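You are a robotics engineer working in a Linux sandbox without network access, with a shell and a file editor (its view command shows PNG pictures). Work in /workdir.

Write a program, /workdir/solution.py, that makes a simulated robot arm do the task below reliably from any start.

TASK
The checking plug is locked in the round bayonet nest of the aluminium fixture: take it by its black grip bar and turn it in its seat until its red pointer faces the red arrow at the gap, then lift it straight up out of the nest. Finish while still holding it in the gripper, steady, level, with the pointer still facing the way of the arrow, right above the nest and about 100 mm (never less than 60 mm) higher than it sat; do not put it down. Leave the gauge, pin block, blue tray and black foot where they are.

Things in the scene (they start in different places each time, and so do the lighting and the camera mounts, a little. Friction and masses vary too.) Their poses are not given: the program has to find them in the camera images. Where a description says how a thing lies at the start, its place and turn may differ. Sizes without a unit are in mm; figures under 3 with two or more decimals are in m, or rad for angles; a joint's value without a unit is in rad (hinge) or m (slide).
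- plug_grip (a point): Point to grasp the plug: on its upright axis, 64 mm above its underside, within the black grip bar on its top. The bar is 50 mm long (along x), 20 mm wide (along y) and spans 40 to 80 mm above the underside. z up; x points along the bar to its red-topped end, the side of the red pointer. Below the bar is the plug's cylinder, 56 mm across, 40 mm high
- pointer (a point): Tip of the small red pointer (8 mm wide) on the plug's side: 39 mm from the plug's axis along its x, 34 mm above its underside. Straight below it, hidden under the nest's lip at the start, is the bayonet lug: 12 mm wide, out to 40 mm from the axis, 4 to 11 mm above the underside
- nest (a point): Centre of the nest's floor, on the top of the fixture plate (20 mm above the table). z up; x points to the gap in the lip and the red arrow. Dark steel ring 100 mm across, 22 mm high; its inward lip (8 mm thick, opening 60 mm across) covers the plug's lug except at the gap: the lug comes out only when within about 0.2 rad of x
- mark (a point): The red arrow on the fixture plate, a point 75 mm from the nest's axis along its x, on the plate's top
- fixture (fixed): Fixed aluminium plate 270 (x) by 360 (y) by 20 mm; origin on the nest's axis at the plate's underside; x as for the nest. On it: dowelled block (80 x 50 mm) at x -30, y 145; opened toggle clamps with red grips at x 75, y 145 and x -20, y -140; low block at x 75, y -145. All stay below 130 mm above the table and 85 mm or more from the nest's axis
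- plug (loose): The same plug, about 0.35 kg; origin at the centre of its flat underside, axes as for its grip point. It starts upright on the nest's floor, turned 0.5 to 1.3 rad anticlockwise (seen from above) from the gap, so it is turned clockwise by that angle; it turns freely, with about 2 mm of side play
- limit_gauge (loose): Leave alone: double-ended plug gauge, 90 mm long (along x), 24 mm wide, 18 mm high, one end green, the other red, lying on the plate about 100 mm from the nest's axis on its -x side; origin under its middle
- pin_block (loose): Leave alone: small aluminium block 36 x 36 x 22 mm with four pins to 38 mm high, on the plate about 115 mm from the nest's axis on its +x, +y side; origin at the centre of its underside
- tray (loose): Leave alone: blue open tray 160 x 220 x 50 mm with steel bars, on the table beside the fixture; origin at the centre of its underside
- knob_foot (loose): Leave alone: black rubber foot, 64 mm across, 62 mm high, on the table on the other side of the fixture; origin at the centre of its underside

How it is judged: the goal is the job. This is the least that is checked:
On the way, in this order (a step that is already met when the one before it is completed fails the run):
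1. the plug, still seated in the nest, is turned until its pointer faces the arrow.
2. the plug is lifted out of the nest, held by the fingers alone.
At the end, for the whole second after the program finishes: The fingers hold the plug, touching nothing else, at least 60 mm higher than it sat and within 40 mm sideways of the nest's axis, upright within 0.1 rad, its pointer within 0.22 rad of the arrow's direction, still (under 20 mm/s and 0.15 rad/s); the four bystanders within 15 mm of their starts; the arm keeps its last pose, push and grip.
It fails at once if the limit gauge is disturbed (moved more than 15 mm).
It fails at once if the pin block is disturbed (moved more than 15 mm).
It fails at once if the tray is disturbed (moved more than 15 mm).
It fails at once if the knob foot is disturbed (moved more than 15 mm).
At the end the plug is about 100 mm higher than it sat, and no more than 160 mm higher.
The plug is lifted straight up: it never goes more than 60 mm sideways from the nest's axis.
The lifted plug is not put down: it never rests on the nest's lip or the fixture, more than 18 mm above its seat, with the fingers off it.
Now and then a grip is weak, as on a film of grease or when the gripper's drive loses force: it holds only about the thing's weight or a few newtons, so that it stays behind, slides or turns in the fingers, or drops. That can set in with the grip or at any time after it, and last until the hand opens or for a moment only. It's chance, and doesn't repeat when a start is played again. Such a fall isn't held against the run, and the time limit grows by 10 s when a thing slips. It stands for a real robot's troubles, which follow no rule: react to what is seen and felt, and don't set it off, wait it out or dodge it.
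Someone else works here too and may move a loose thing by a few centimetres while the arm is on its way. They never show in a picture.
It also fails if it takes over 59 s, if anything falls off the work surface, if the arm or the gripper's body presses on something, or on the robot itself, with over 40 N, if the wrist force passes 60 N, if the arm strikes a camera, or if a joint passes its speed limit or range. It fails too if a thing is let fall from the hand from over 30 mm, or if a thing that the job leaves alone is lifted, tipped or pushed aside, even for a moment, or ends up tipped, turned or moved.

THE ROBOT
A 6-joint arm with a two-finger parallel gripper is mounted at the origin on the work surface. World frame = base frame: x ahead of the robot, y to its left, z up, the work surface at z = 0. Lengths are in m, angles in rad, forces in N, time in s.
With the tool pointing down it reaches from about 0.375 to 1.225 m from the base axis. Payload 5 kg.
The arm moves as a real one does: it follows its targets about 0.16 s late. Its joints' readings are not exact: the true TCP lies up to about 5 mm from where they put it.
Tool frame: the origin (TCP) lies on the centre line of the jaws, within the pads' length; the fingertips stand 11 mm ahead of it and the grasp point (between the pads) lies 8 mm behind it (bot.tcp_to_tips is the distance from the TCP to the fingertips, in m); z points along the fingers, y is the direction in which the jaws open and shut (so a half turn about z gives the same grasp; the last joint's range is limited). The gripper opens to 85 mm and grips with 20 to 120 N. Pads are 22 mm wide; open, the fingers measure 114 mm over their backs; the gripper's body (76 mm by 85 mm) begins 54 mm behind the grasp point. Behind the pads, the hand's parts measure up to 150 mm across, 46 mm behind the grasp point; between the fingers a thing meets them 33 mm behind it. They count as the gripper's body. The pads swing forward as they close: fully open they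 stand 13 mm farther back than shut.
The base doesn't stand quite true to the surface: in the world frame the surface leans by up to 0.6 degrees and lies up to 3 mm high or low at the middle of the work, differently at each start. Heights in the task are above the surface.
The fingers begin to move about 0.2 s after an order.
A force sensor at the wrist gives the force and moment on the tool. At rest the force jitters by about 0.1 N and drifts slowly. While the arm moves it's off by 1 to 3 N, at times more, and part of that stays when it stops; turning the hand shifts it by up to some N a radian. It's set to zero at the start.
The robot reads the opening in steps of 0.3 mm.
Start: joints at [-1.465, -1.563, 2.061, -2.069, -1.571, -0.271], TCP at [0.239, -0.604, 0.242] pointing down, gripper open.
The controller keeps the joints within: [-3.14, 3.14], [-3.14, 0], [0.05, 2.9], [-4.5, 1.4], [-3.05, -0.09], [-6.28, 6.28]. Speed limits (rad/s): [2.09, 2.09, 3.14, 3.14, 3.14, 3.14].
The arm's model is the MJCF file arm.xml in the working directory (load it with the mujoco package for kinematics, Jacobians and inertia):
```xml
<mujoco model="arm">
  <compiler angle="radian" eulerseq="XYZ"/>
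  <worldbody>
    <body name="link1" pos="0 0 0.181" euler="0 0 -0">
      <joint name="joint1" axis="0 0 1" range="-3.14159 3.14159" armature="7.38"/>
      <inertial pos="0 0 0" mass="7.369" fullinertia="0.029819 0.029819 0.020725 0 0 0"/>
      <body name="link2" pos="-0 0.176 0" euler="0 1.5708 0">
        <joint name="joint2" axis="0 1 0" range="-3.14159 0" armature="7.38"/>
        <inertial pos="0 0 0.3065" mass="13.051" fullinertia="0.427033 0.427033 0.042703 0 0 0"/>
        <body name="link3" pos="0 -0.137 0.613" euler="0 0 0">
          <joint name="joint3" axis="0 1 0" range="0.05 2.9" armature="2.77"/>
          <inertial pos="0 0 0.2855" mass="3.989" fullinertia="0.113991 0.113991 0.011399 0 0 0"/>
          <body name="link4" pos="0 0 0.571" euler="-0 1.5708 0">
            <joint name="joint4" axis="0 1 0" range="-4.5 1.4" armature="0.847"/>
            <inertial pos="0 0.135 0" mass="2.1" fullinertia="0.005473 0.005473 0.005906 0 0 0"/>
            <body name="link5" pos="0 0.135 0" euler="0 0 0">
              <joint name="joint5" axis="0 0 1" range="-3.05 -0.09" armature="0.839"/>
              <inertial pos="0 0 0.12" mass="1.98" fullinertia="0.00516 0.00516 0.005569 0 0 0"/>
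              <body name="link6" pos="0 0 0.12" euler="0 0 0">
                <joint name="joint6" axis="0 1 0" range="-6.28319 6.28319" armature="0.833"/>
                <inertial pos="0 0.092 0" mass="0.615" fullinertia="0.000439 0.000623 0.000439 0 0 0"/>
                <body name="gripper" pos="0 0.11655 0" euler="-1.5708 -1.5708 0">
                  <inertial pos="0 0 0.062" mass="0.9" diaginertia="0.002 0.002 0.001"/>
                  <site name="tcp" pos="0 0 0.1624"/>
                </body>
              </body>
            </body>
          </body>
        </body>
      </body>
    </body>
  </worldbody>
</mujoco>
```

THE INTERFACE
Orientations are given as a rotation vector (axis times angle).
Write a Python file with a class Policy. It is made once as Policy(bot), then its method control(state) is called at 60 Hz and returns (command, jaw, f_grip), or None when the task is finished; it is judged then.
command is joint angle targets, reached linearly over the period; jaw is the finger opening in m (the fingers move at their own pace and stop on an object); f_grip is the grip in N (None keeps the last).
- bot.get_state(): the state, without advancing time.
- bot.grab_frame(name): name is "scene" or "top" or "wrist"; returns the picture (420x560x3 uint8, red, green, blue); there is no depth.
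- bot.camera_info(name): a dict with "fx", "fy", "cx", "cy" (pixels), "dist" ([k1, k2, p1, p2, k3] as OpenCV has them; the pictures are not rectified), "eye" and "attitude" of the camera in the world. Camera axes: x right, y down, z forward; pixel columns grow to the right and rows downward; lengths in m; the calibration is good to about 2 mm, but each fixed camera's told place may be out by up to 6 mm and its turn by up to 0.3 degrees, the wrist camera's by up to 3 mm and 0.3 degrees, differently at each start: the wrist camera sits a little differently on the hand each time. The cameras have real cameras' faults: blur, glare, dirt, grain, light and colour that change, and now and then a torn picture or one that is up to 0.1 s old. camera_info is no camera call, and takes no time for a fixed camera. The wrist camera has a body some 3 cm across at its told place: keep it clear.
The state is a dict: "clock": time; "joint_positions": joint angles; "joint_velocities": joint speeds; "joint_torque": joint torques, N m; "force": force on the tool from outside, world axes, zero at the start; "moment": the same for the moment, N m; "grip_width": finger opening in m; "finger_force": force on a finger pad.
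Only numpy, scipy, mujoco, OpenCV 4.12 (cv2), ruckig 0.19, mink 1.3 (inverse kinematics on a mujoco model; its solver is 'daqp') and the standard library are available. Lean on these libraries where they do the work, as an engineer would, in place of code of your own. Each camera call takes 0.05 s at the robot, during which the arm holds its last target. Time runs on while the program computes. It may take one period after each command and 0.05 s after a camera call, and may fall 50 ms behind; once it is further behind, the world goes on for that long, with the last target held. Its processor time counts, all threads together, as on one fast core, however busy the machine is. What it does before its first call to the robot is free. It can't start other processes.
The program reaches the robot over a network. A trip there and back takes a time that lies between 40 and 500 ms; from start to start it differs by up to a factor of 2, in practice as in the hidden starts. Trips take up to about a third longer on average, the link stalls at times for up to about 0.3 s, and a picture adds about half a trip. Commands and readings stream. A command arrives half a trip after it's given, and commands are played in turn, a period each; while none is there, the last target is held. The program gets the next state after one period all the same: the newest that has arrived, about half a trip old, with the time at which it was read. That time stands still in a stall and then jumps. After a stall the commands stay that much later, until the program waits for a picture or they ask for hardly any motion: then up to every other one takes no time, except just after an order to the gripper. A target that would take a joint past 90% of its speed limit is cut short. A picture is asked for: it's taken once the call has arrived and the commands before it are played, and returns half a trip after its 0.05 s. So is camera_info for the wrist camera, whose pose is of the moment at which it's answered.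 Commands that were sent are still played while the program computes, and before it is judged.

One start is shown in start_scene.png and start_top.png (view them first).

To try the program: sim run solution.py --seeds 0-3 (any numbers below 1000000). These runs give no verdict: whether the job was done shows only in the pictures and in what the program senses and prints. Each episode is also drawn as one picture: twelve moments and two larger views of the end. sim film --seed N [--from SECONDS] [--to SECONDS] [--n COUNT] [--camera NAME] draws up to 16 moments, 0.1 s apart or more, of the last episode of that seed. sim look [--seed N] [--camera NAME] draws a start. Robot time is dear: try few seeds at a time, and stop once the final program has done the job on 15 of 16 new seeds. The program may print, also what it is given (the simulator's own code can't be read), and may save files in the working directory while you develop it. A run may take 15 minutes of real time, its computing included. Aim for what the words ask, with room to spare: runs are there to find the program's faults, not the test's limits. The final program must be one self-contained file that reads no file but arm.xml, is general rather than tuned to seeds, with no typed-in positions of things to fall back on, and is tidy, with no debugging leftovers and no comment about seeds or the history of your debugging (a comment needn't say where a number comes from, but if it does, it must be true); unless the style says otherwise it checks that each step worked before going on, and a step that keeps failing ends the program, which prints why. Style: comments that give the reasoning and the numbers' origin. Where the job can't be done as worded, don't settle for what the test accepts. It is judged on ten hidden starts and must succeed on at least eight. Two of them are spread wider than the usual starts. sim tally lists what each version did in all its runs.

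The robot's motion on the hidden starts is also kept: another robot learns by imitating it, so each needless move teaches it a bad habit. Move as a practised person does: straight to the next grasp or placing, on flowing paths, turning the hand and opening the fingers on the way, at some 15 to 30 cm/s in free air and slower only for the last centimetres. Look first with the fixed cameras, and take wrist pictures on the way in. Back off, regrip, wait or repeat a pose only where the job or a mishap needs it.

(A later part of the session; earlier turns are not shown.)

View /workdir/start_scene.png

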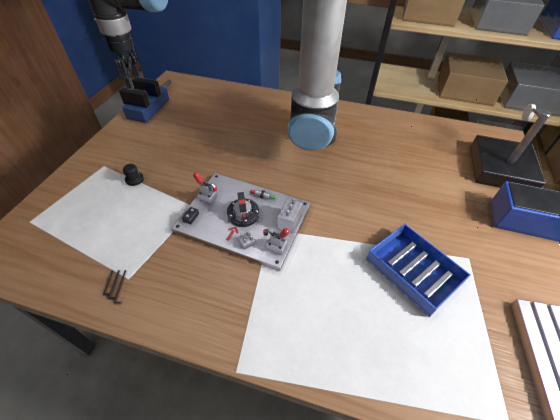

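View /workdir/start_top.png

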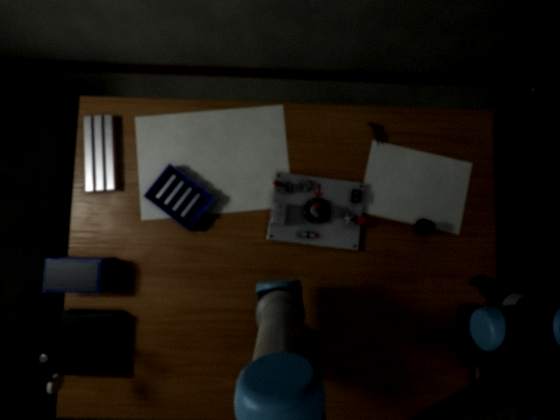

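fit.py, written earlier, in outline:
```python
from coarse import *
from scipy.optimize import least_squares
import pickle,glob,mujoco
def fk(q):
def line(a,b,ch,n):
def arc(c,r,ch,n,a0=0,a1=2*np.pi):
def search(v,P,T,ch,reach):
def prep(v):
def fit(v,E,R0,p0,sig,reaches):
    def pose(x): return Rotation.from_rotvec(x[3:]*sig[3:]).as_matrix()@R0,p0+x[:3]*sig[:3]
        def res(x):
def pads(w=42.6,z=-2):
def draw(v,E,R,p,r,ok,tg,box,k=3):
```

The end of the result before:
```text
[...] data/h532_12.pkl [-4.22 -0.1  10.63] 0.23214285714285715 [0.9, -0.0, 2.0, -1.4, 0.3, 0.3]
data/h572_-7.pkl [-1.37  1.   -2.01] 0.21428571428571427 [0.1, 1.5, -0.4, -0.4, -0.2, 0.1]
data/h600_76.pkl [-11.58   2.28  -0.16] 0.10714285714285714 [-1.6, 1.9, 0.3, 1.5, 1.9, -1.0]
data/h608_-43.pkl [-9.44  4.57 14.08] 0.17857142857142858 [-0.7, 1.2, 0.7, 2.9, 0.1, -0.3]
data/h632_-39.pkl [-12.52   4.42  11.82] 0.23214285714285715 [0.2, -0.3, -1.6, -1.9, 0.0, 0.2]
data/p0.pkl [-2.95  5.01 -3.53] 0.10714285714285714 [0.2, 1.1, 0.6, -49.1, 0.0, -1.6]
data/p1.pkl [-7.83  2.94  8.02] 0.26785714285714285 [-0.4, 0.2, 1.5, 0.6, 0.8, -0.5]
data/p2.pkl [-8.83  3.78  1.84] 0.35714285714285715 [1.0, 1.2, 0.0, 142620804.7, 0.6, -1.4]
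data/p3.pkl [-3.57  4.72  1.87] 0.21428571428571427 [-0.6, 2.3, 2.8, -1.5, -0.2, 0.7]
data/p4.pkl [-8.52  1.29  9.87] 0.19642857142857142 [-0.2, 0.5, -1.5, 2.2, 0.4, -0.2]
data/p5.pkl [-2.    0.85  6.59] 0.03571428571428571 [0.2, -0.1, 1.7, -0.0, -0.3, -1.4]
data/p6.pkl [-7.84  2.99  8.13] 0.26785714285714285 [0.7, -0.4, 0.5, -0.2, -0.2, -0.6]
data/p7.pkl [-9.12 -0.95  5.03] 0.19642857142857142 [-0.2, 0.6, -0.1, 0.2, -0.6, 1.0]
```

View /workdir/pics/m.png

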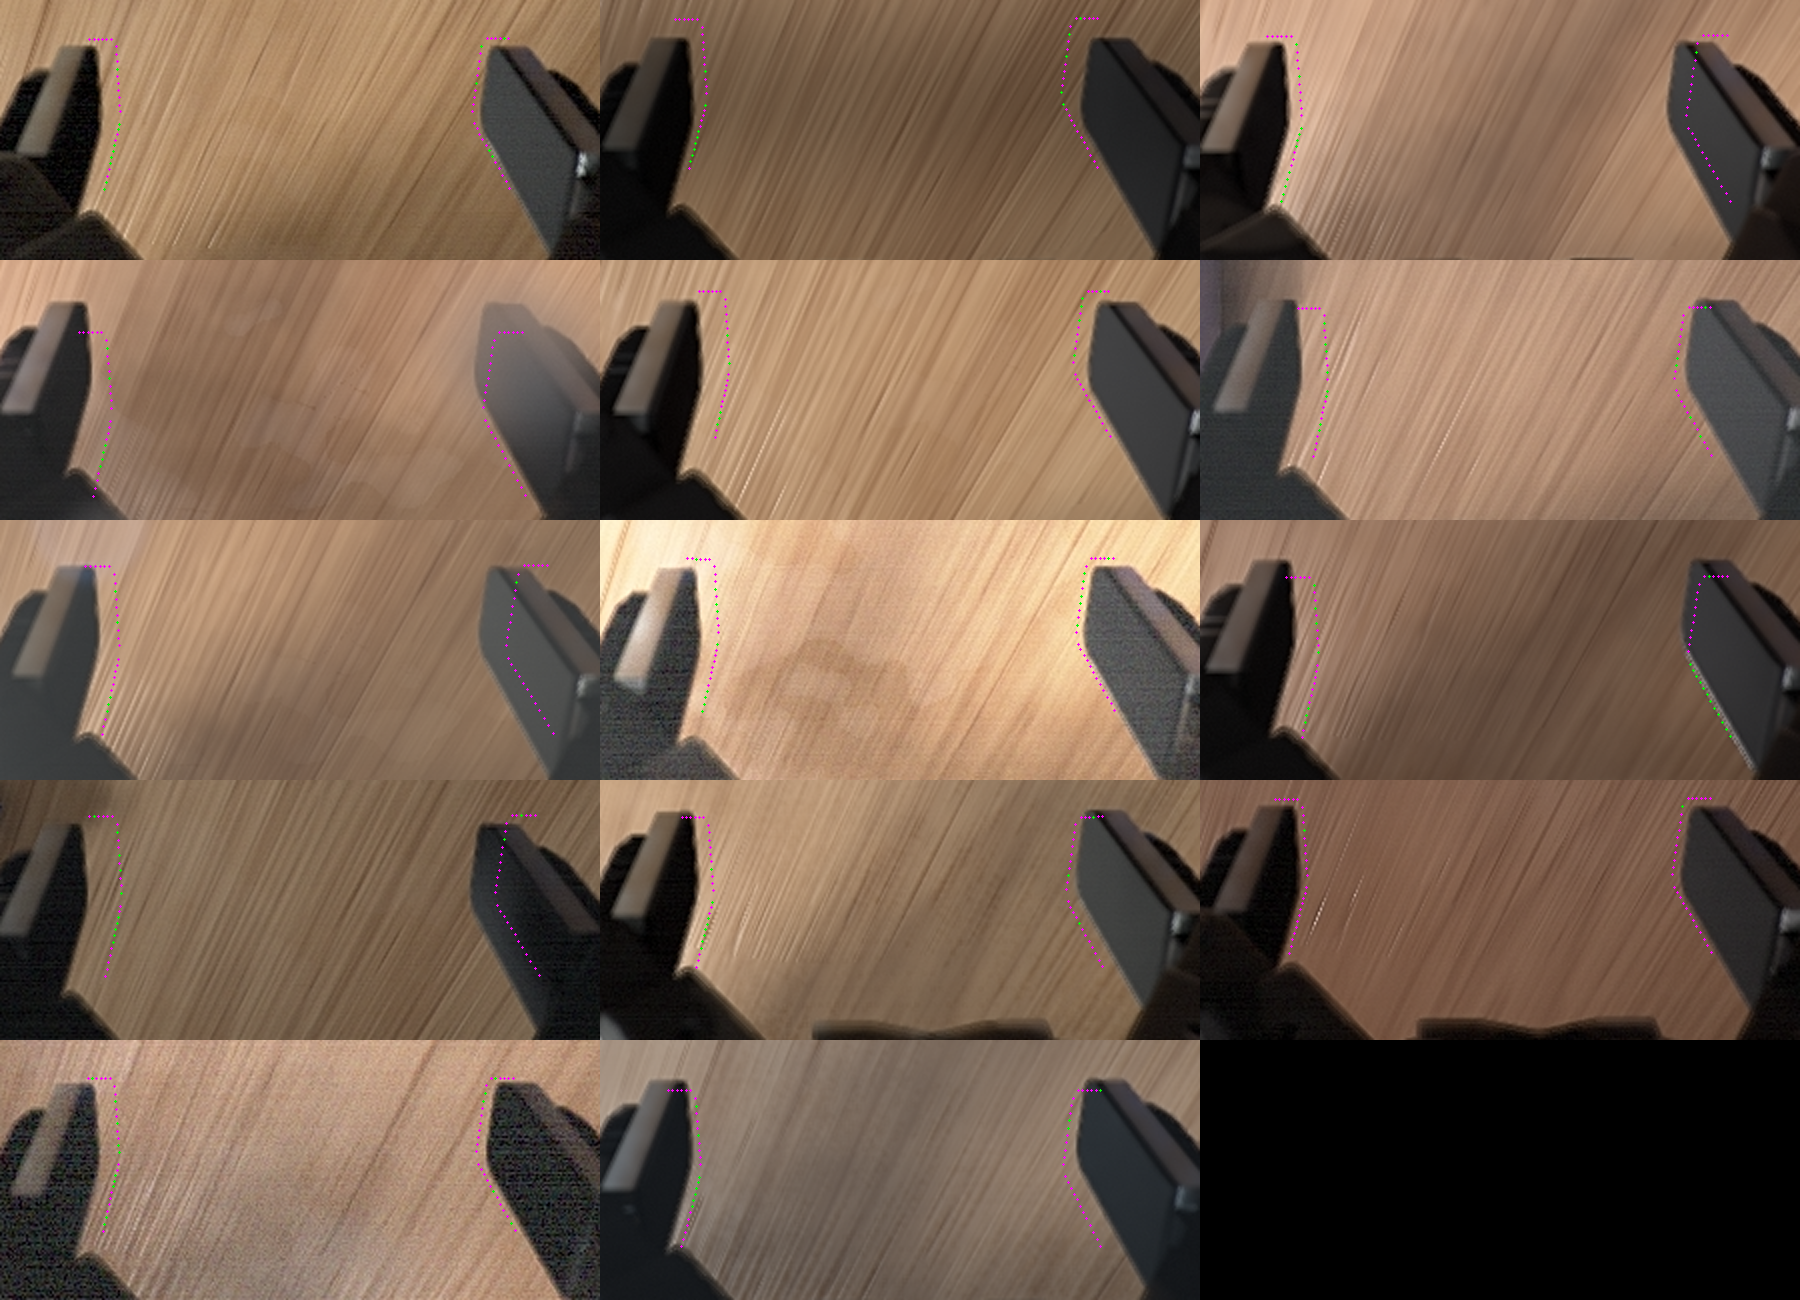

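```bash
cd /workdir; sed -i '/E\[:,6\]=1-E/d' fit.py; python fit.py
```

View /workdir/pics/m.png

```text
data/h520_-87.pkl [-5.02  0.22 -0.  ] 0.7142857142857143 [-0.1, -0.0, -4.2, 0.1, -0.9, 0.3]
data/h532_12.pkl [-1.61 -0.84 -2.41] 0.7321428571428571 [-0.2, 0.0, -2.8, 0.0, -0.7, 0.4]
data/h572_-7.pkl [-3.   -2.08 -1.77] 0.7678571428571429 [-0.1, 3.6, -0.0, 0.1, -0.9, 0.3]
data/h600_76.pkl [-2.32 -1.49 -0.78] 0.7857142857142857 [-3.3, 0.1, -0.1, 2.5, -0.2, 0.2]
data/h608_-43.pkl [-1.37  1.24 -3.91] 0.7678571428571429 [-0.9, 2.8, -0.2, 0.2, -0.9, 0.3]
data/h632_-39.pkl [-1.3   1.02 -3.6 ] 0.6785714285714286 [-0.4, 3.3, -0.1, 0.0, -1.1, 0.2]
data/p0.pkl [-3.49  0.29 -2.46] 0.7321428571428571 [-0.9, 3.2, -0.2, 0.1, -0.9, 0.4]
data/p1.pkl [-4.41  0.38 -1.39] 0.7678571428571429 [0.2, 0.0, -4.4, 0.5, -0.4, 0.3]
data/p2.pkl [-0.27  0.09 -5.59] 0.6964285714285714 [-0.1, 427175524.2, 0.0, -0.0, -1.2, 0.4]
data/p3.pkl [-2.21 -2.39 -0.71] 0.7857142857142857 [-5.5, 0.1, -0.1, 2.9, 0.0, 0.0]
data/p4.pkl [-0.35  0.   -1.5 ] 0.7678571428571429 [0.1, 919237139.3, -0.0, 0.6, -0.9, 0.4]
data/p5.pkl [-0.41  0.21  0.63] 0.75 [-0.6, 0.1, -2.2, 0.0, -0.5, 0.4]
data/p6.pkl [-1.48  0.72 -4.55] 0.7142857142857143 [-0.1, 2.9, -0.2, 0.4, -0.8, 0.7]
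data/p7.pkl [-1.39 -0.99 -3.61] 0.7678571428571429 [-0.1, 3.3, -0.1, 0.1, -0.9, 0.3]
```

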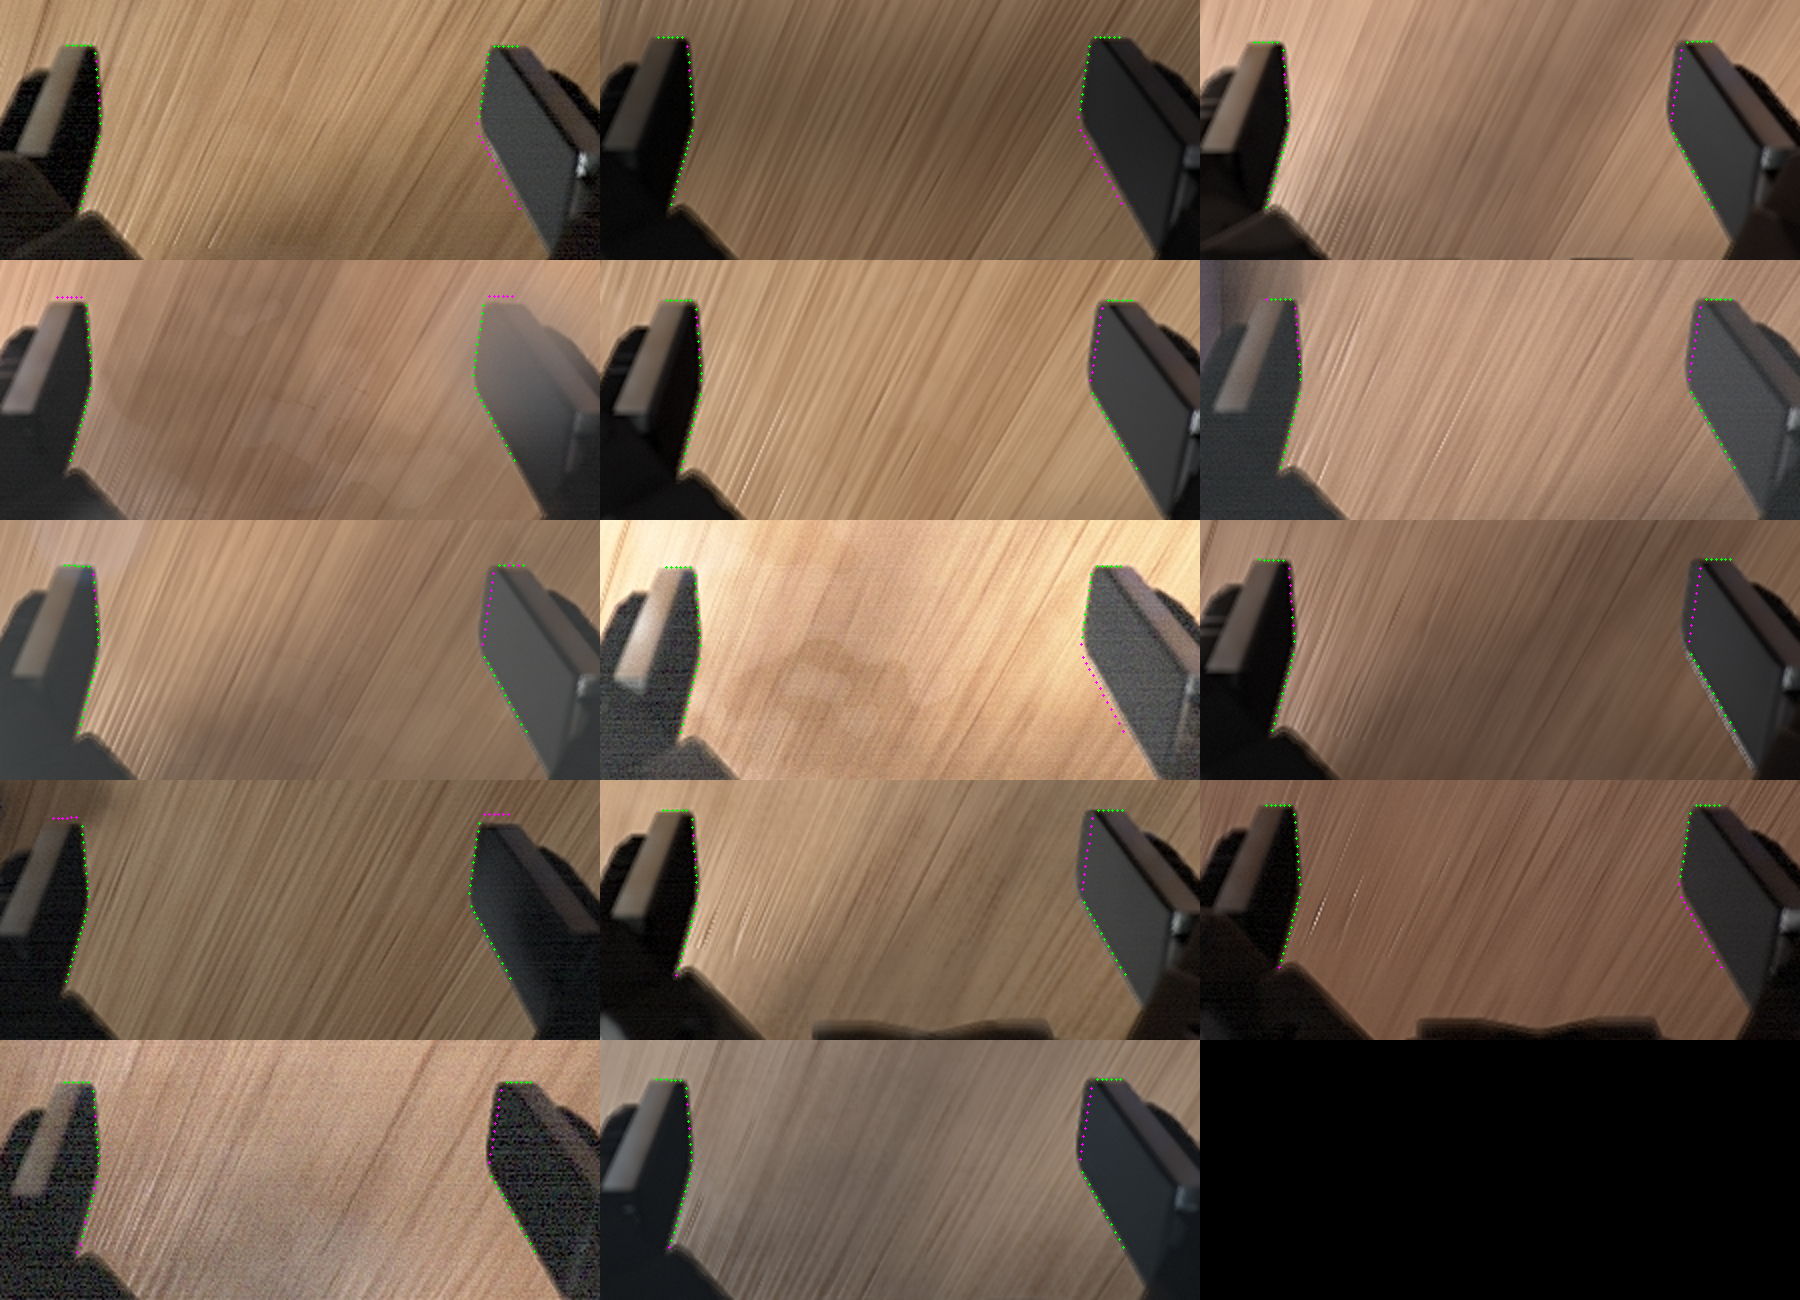

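```bash
cd /workdir; cat > b1.py <<'E'
from fit import *
def pads(g):
    xa,wb,zb,wc,xc=g; E=[]
    for s in(1,-1):
        ch=DARK if s>0 else LIGHT
        E+=[line((xa,s*49,zb),(xa,s*43,zb),ch,8),line((9,s*wb,zb),(-9,s*wb,zb),ch,10),line((xc,s*wc,zb-3),(xc,s*wc,zb-26),ch,12)]
    return np.vstack(E)
vs=[handview(pickle.load(open(f,'rb'))) for f in sorted(glob.glob('data/[ph]*'))]
g=np.array([9,42.6,-3,42.6,-12.]); X=np.zeros((len(vs),6))
sig=np.array([.0015]*3+[.002]*3)
def pose(x): return Rotation.from_rotvec(x[3:]*sig[3:]).as_matrix(),x[:3]*sig[:3]
for reach in(14,10,7,5,4,3,3):
    E=pads(g); T=[]
    for v,x in zip(vs,X):
        R,p=pose(x); T.append(search(v,E[:,:3]@R.T+p,E[:,3:6]@R.T,E[:,6],reach))
    def res(z):
        E=pads(z[:5]); o=[]
        for v,x,(tg,n,ok) in zip(vs,z[5:].reshape(-1,6),T):
            R,p=pose(x); o.append((((v.project(E[:,:3]@R.T+p)-tg)*n).sum(1))*ok); o.append(x*.5)
        return np.concatenate(o)
    z=least_squares(res,np.r_[g,X.ravel()],loss='soft_l1',f_scale=.5,max_nfev=30).x; g=z[:5]; X=z[5:].reshape(-1,6)
    print(g)
print(X*sig*1000); r=res(z).reshape(len(vs),-1)[:,:60]; print(np.median(r,0)); print(np.abs(r).mean(1))
E
python b1.py
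cat > v3.py <<'E'
from fit import *
def fixture():
    E=[arc((0,0,22),50,LIGHT,40),line((72,5,0),(103,5,0),RED,10),line((103,-5,0),(72,-5,0),RED,10)]
    return np.vstack(E)
ims=[]
for f in sorted(glob.glob('data/h*'))[:4]:
    d=pickle.load(open(f,'rb')); im,i,st,x=d['w'][0]; v=prep(View(im,i)); c,y,p=d['coarse']
    E=fixture(); E[40:,3:6]*=1
    for sg in(1,):
      E[:40,6]=DARK; E[40:,3:6]*=-1
      o=fit(v,E,rot_z(y),c,[.01,.01,.005,.001,.001,.1],(12,8,4,2)); print(o[1]*1000,c*1000,(abs(o[2])<1).mean(),x,fk(st['joint_positions'])[1])
    X,Y=np.meshgrid(np.arange(-150,150,1/3),np.arange(190,-190,-1/3)); uv=v.project(np.stack([X,Y,0*X],-1)/1000@o[0].T+o[1]).astype('f4')
    ims.append(cv2.remap(im,uv[...,0],uv[...,1],cv2.INTER_CUBIC)[...,::-1])
cv2.imwrite('pics/m.png',np.hstack(ims[::2]))
E
python v3.py
```

View /workdir/pics/m.png

```text
[  6.63  43.08  -1.07  42.64 -12.53]
[  8.24  42.23  -3.66  41.83 -10.64]
[  7.59  42.57  -2.57  42.13 -11.33]
[  7.97  42.37  -3.17  41.92 -10.84]
[  7.7   42.52  -2.72  42.07 -11.18]
[  7.81  42.46  -2.91  42.01 -11.04]
[  7.77  42.48  -2.84  42.03 -11.08]
[[-1.8   0.43  0.9  -0.44 -0.3   0.82]
 [ 1.43 -0.68 -1.37 -1.02  0.29  0.91]
 [-1.42 -2.37  1.76  0.34  0.25 -0.36]
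 [-0.59 -1.53  0.14 -3.27  0.81  2.54]
 [ 0.37  1.03 -0.95 -1.65  0.42  2.24]
 [ 0.36  0.81 -0.19 -0.92  0.53  0.88]
 [-1.82  0.04  0.71 -1.34 -0.28  2.14]
 [-1.05  0.51 -0.79  2.82 -0.38 -2.39]
 [ 1.05 -0.32 -1.33  1.86 -0.67 -0.37]
 [-0.7  -2.39 -0.15  0.64  0.15  0.08]
 [ 1.07 -0.41  2.42  2.76 -0.28 -2.55]
 [ 2.41  0.3   1.79 -1.14  0.49  2.59]
 [ 0.41  0.41 -1.62 -0.32  0.58 -0.54]
 [ 0.25 -1.25 -0.18  0.12  0.68 -0.24]]
[-0.08 -0.1  -0.1  -0.13 -0.11  0.11  0.29  0.26 -0.58  0.    0.12  0.1  -0.04 -0.02  0.02  0.02  0.01 -0.01 -0.    0.06 -0.14 -0.19 -0.14 -0.03  0.02 -0.04
  0.12  0.02  0.13  0.1  -0.04 -0.02 -0.04 -0.   -0.01 -0.04 -0.02  0.07  0.59 -0.07 -0.06 -0.07  0.03 -0.03 -0.01 -0.21 -0.01 -0.01  0.23  0.08  0.07  0.04
 -0.   -0.06 -0.21 -0.08  0.    0.02  0.02 -0.03]
[0.21 0.13 0.14 0.2  0.2  0.14 0.2  0.17 0.27 0.15 0.18 0.2  0.24 0.16]
[519.79 -86.07  15.47] [520. -88.  20.] 0.85 [ 0.52 -0.09  0.17  0.32] [ 0.52 -0.09  0.17]
[526.52  14.55  21.67] [532.  12.  20.] 0.9166666666666666 [0.53 0.01 0.17 0.42] [0.53 0.01 0.17]
[562.23 -10.28  18.2 ] [572.  -8.  20.] 0.85 [ 0.57 -0.01  0.17  1.06] [ 0.57 -0.01  0.17]
[591.52  71.27   4.13] [600.  76.  20.] 0.6 [0.6  0.08 0.17 1.2 ] [0.6  0.08 0.17]
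```

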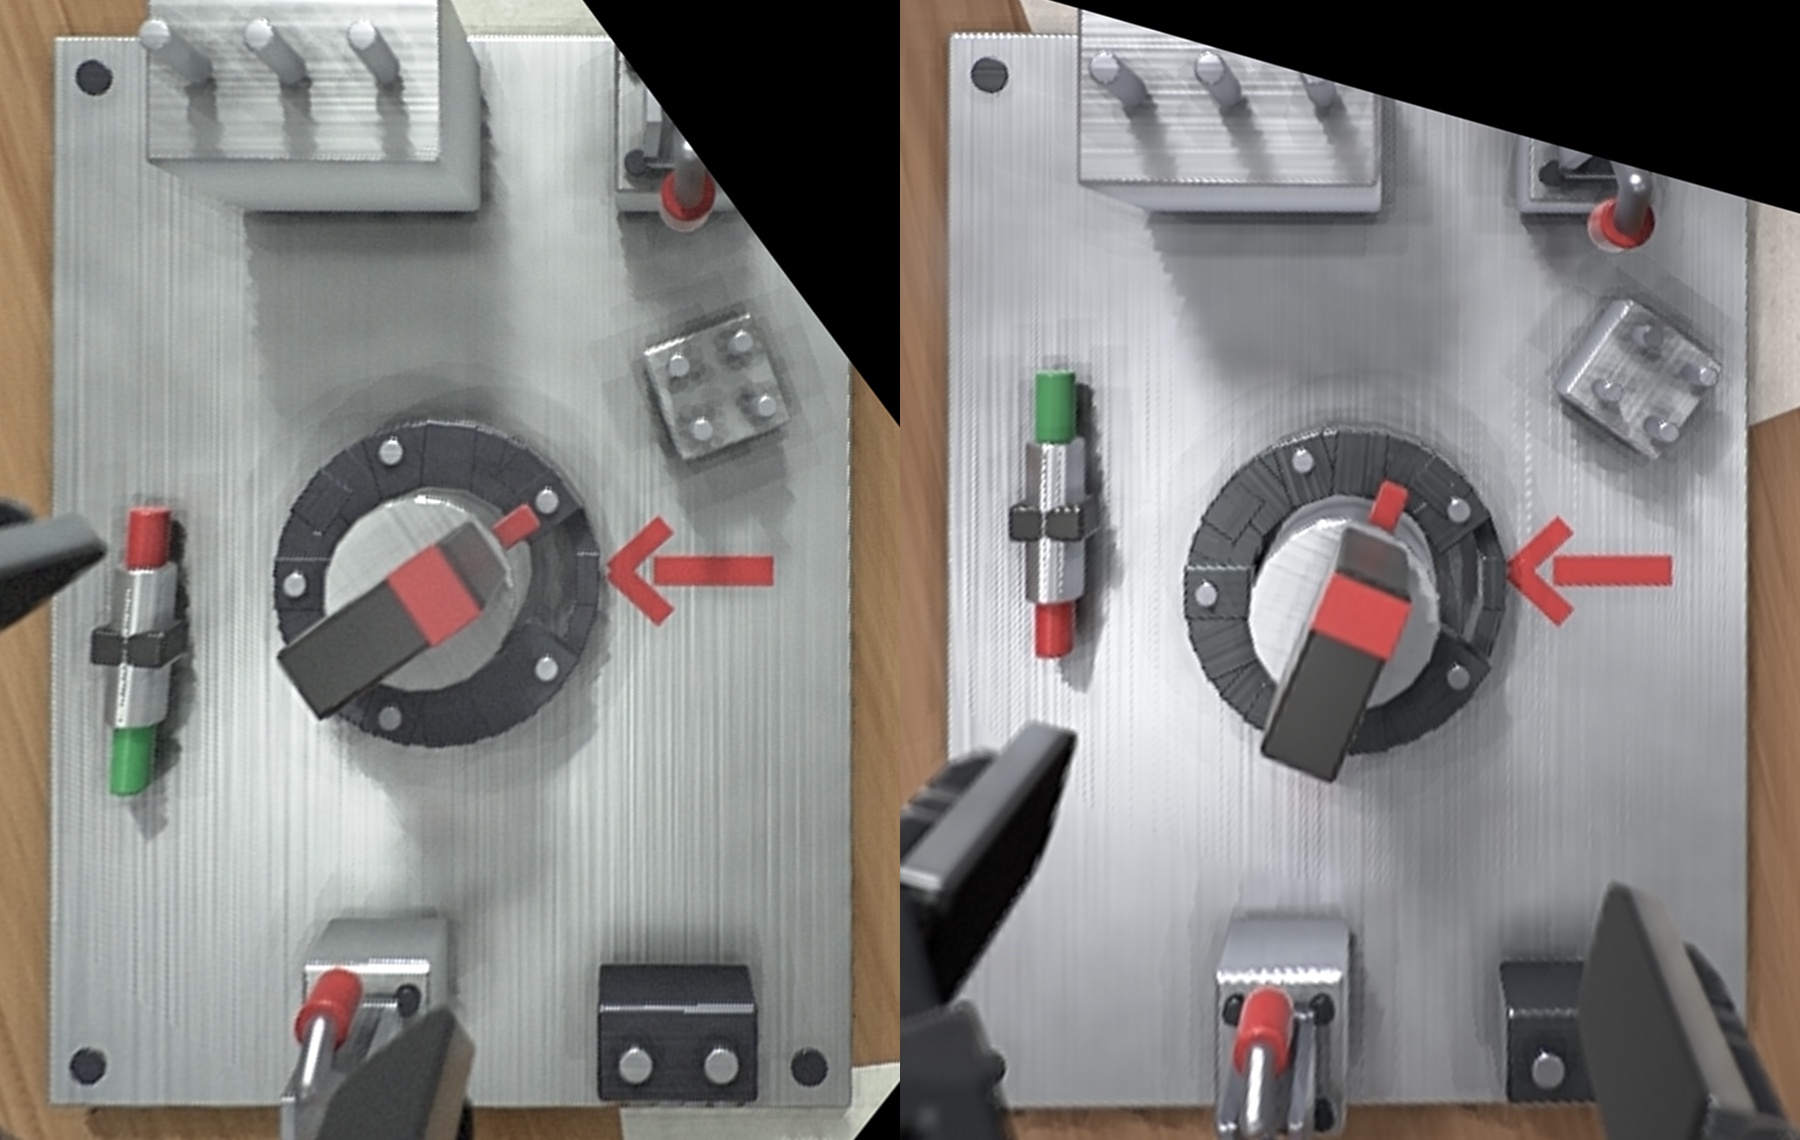

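```bash
cd /workdir; cat > b2.py <<'E'
from fit import *
# counter-clockwise outlines seen from above; ch says how the inside differs
def poly(pts,z,ch,n): return np.vstack([line((*a,z),(*b,z),ch,n) for a,b in zip(pts[:-1],pts[1:])])
def fixture(g):
    rs,a1,a2,zs,r,x0,x1,w,ax,ay,bx,by,R,rc=g
    E=[arc((rs*np.cos(a),rs*np.sin(a),zs),r,LIGHT,8) for a in(a1,a2,np.pi,-a2,-a1)]
    E+=[arc((x,y,.5),rc,DARK,8) for x in(-120,120) for y in(-165,165)]
    E+=[poly([(x0,-w),(x1,-w),(x1,w),(x0,w)],.3,RED,8),line((bx,by,.3),(ax,ay,.3),RED,6),line((ax,-ay,.3),(bx,-by,.3),RED,6)]
    E+=[arc((0,0,22),R,DARK,24,1.9,5.5)]
    return np.vstack(E)
def plug(h):
    c0,c1,cw,cz,pw,px,pz,be,bw,R=h
    return np.vstack([poly([(c0,-cw),(c1,-cw),(c1,cw),(c0,cw),(c0,-cw)],cz,RED,8),poly([(29,-pw),(px,-pw),(px,pw),(29,pw)],pz,RED,4),
      line((-be,bw,80),(-be,-bw,80),DARK,6),line((8,bw,80),(-25,bw,80),DARK,8),line((-25,-bw,80),(8,-bw,80),DARK,8),arc((0,0,40),R,LIGHT,10,1.3,2.4),arc((0,0,40),R,LIGHT,10,-2.4,-1.3)])
g=np.array([43,.68,1.9,23.5,3.5,68,108,5,54,3,70,18,50.5,6]); h=np.array([11,25,10,80.5,4,39,37,25,10,28.])
V=[];P=[];Q=[]
for f in sorted(glob.glob('data/h*')):
  d=pickle.load(open(f,'rb'))
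  for im,i,st,x in d['w']:
    v=prep(View(im,i)); c,y,p=d['coarse']; E=fixture(g)
    o=fit(v,E[72:],rot_z(y),c,[.01,.01,.003,.001,.001,.1],(14,8,4))
    o=fit(v,E,o[0],o[1],[.01,.01,.005,.005,.005,.1],(8,6,4,2))
    o2=fit(v,plug(h),rot_z(p),o[1],[.002,.002,.0005,.001,.001,.1],(12,8,4,2))
    print(o[1]*1000,(abs(o[2])<1).mean(),(o2[1]-o[1])*1000,(abs(o2[2])<1).mean())
    V.append(v);P.append(o);Q.append(o2)
g0=np.r_[g,h]; G=g0.copy(); X=np.zeros((len(V),9))
def pts(G,x,o,o2):
    R=Rotation.from_rotvec(x[3:6]*.01).as_matrix()@o[0]; p=o[1]+x[:3]/1000
    R2=R@rot_z(np.arctan2(*(o[0].T@o2[0])[[1,0],0])+x[8]*.01); p2=p+R@np.r_[x[6:8]/1000,0]
    a,b=G
    return np.vstack([a[:,:3]@R.T+p,b[:,:3]@R2.T+p2]),np.vstack([a[:,3:6]@R.T,b[:,3:6]@R2.T]),np.r_[a[:,6],b[:,6]]
for reach in(4,3,2):
    M=fixture(G[:14]),plug(G[14:])
    T=[search(v,*pts(M,x,o,o2),reach) for v,x,o,o2 in zip(V,X,P,Q)]
    def res(z):
        M=fixture(z[:14]),plug(z[14:24]); out=[]
        for v,x,o,o2,(tg,n,ok) in zip(V,z[24:].reshape(-1,9),P,Q,T):
            out+=[np.where(ok,((v.project(pts(M,x,o,o2)[0])-tg)*n).sum(1),0),x[6:8]*.3]
        return np.concatenate(out+[(z[:24]-g0)*.2])
    z=least_squares(res,np.r_[G,X.ravel()],loss='cauchy',f_scale=.5,max_nfev=15).x; G=z[:24];X=z[24:].reshape(-1,9)
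    print(G[:14],G[14:])
for x,o in zip(X,P): print(o[1]*1000+x[:3],(Rotation.from_rotvec(x[3:6]*.01).as_matrix()@o[0])[:2,2]*57.3,x[6:8])
ims=[]
M=fixture(G[:14]),plug(G[14:])
for k in(0,5,6,11):
    Pw,Tw,ch=pts(M,X[k],P[k],Q[k]); tg,n,ok=search(V[k],Pw,Tw,ch,2); r=((V[k].project(Pw)-tg)*n).sum(1)
    ims.append(draw(V[k],Pw,np.eye(3),0,r,ok,tg,(200,80,440,310),4))
cv2.imwrite('pics/m.png',np.vstack([np.hstack(ims[:2]),np.hstack(ims[2:])]))
E
python b2.py
```

View /workdir/pics/m.png

```text
[519.46 -86.12  13.9 ] 0.8333333333333334 [ 1.94  1.37 -0.04] 0.9186046511627907
[519.25 -86.09  13.95] 0.7424242424242424 [ 1.85  1.44 -0.14] 0.7674418604651163
[526.35  14.38  20.44] 0.8409090909090909 [-3.87 -2.08 -7.85] 0.686046511627907
[526.43  14.26  20.34] 0.6742424242424242 [ 3.34  0.94 -0.17] 0.7906976744186046
[561.94 -10.62  16.73] 0.7121212121212122 [ 0.53  0.99 -0.09] 0.7093023255813954
[562.   -10.61  16.75] 0.7045454545454546 [ 1.96  2.17 -0.1 ] 0.7674418604651163
[608.5   85.88  35.67] 0.30303030303030304 [-2.1   5.26 -0.03] 0.37209302325581395
[599.12  81.97  28.85] 0.3712121212121212 [-1.94 -0.2  -0.02] 0.29069767441860467
[609.86 -44.79  17.47] 0.7878787878787878 [ 1.59  1.75 -1.2 ] 0.8023255813953488
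[609.71 -44.69  17.5 ] 0.6742424242424242 [ 1.82  1.62 -1.62] 0.7790697674418605
[625.45 -43.76  16.11] 0.7348484848484849 [ 0.88 -3.19 -8.31] 0.7093023255813954
[625.33 -43.71  16.26] 0.7045454545454546 [ 0.99  1.1  -3.53] 0.7441860465116279
[ 43.07   0.64   1.89  23.41   3.36  68.   108.27   4.91  53.52   3.51  69.42  18.61  50.25   6.06] [10.42 24.08 10.27 81.16  3.95 39.53 36.93 24.59  9.86 27.43]
[ 43.11   0.64   1.89  23.04   3.43  68.02 108.08   4.91  53.56   3.46  69.54  18.47  50.21   6.07] [ 9.11 23.53 10.23 81.58  3.98 39.44 35.39 24.32  9.82 27.43]
[ 43.11   0.64   1.89  23.06   3.43  68.01 108.09   4.9   53.56   3.48  69.57  18.47  50.21   6.08] [ 9.03 23.46 10.24 81.43  3.98 39.33 34.96 24.32  9.82 27.44]
[519.36 -86.04  14.18] [0.11 0.48] [-0.54  0.88]
[519.14 -86.02  14.22] [0.09 0.41] [-0.5  1.1]
[526.25  14.42  20.71] [0.06 0.23] [-0.06 -0.34]
[526.27  14.41  20.74] [0.12 0.26] [-0.09 -0.32]
[561.88 -10.65  16.94] [ 0.75 -0.17] [ 0.29 -0.52]
[561.95 -10.58  17.05] [ 0.78 -0.16] [ 0.29 -0.4 ]
[608.44  85.31  34.84] [-0.45  2.88] [0.37 0.48]
[598.65  81.85  27.5 ] [-0.89 -1.3 ] [-0.35 -0.22]
[609.7  -44.74  17.76] [ 0.47 -0.01] [-0.66  0.98]
[609.56 -44.61  17.85] [ 0.38 -0.03] [-0.44  1.09]
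[625.37 -43.74  16.37] [0.59 0.04] [0.4  1.09]
[625.27 -43.75  16.43] [0.6  0.06] [0.43 1.19]
```

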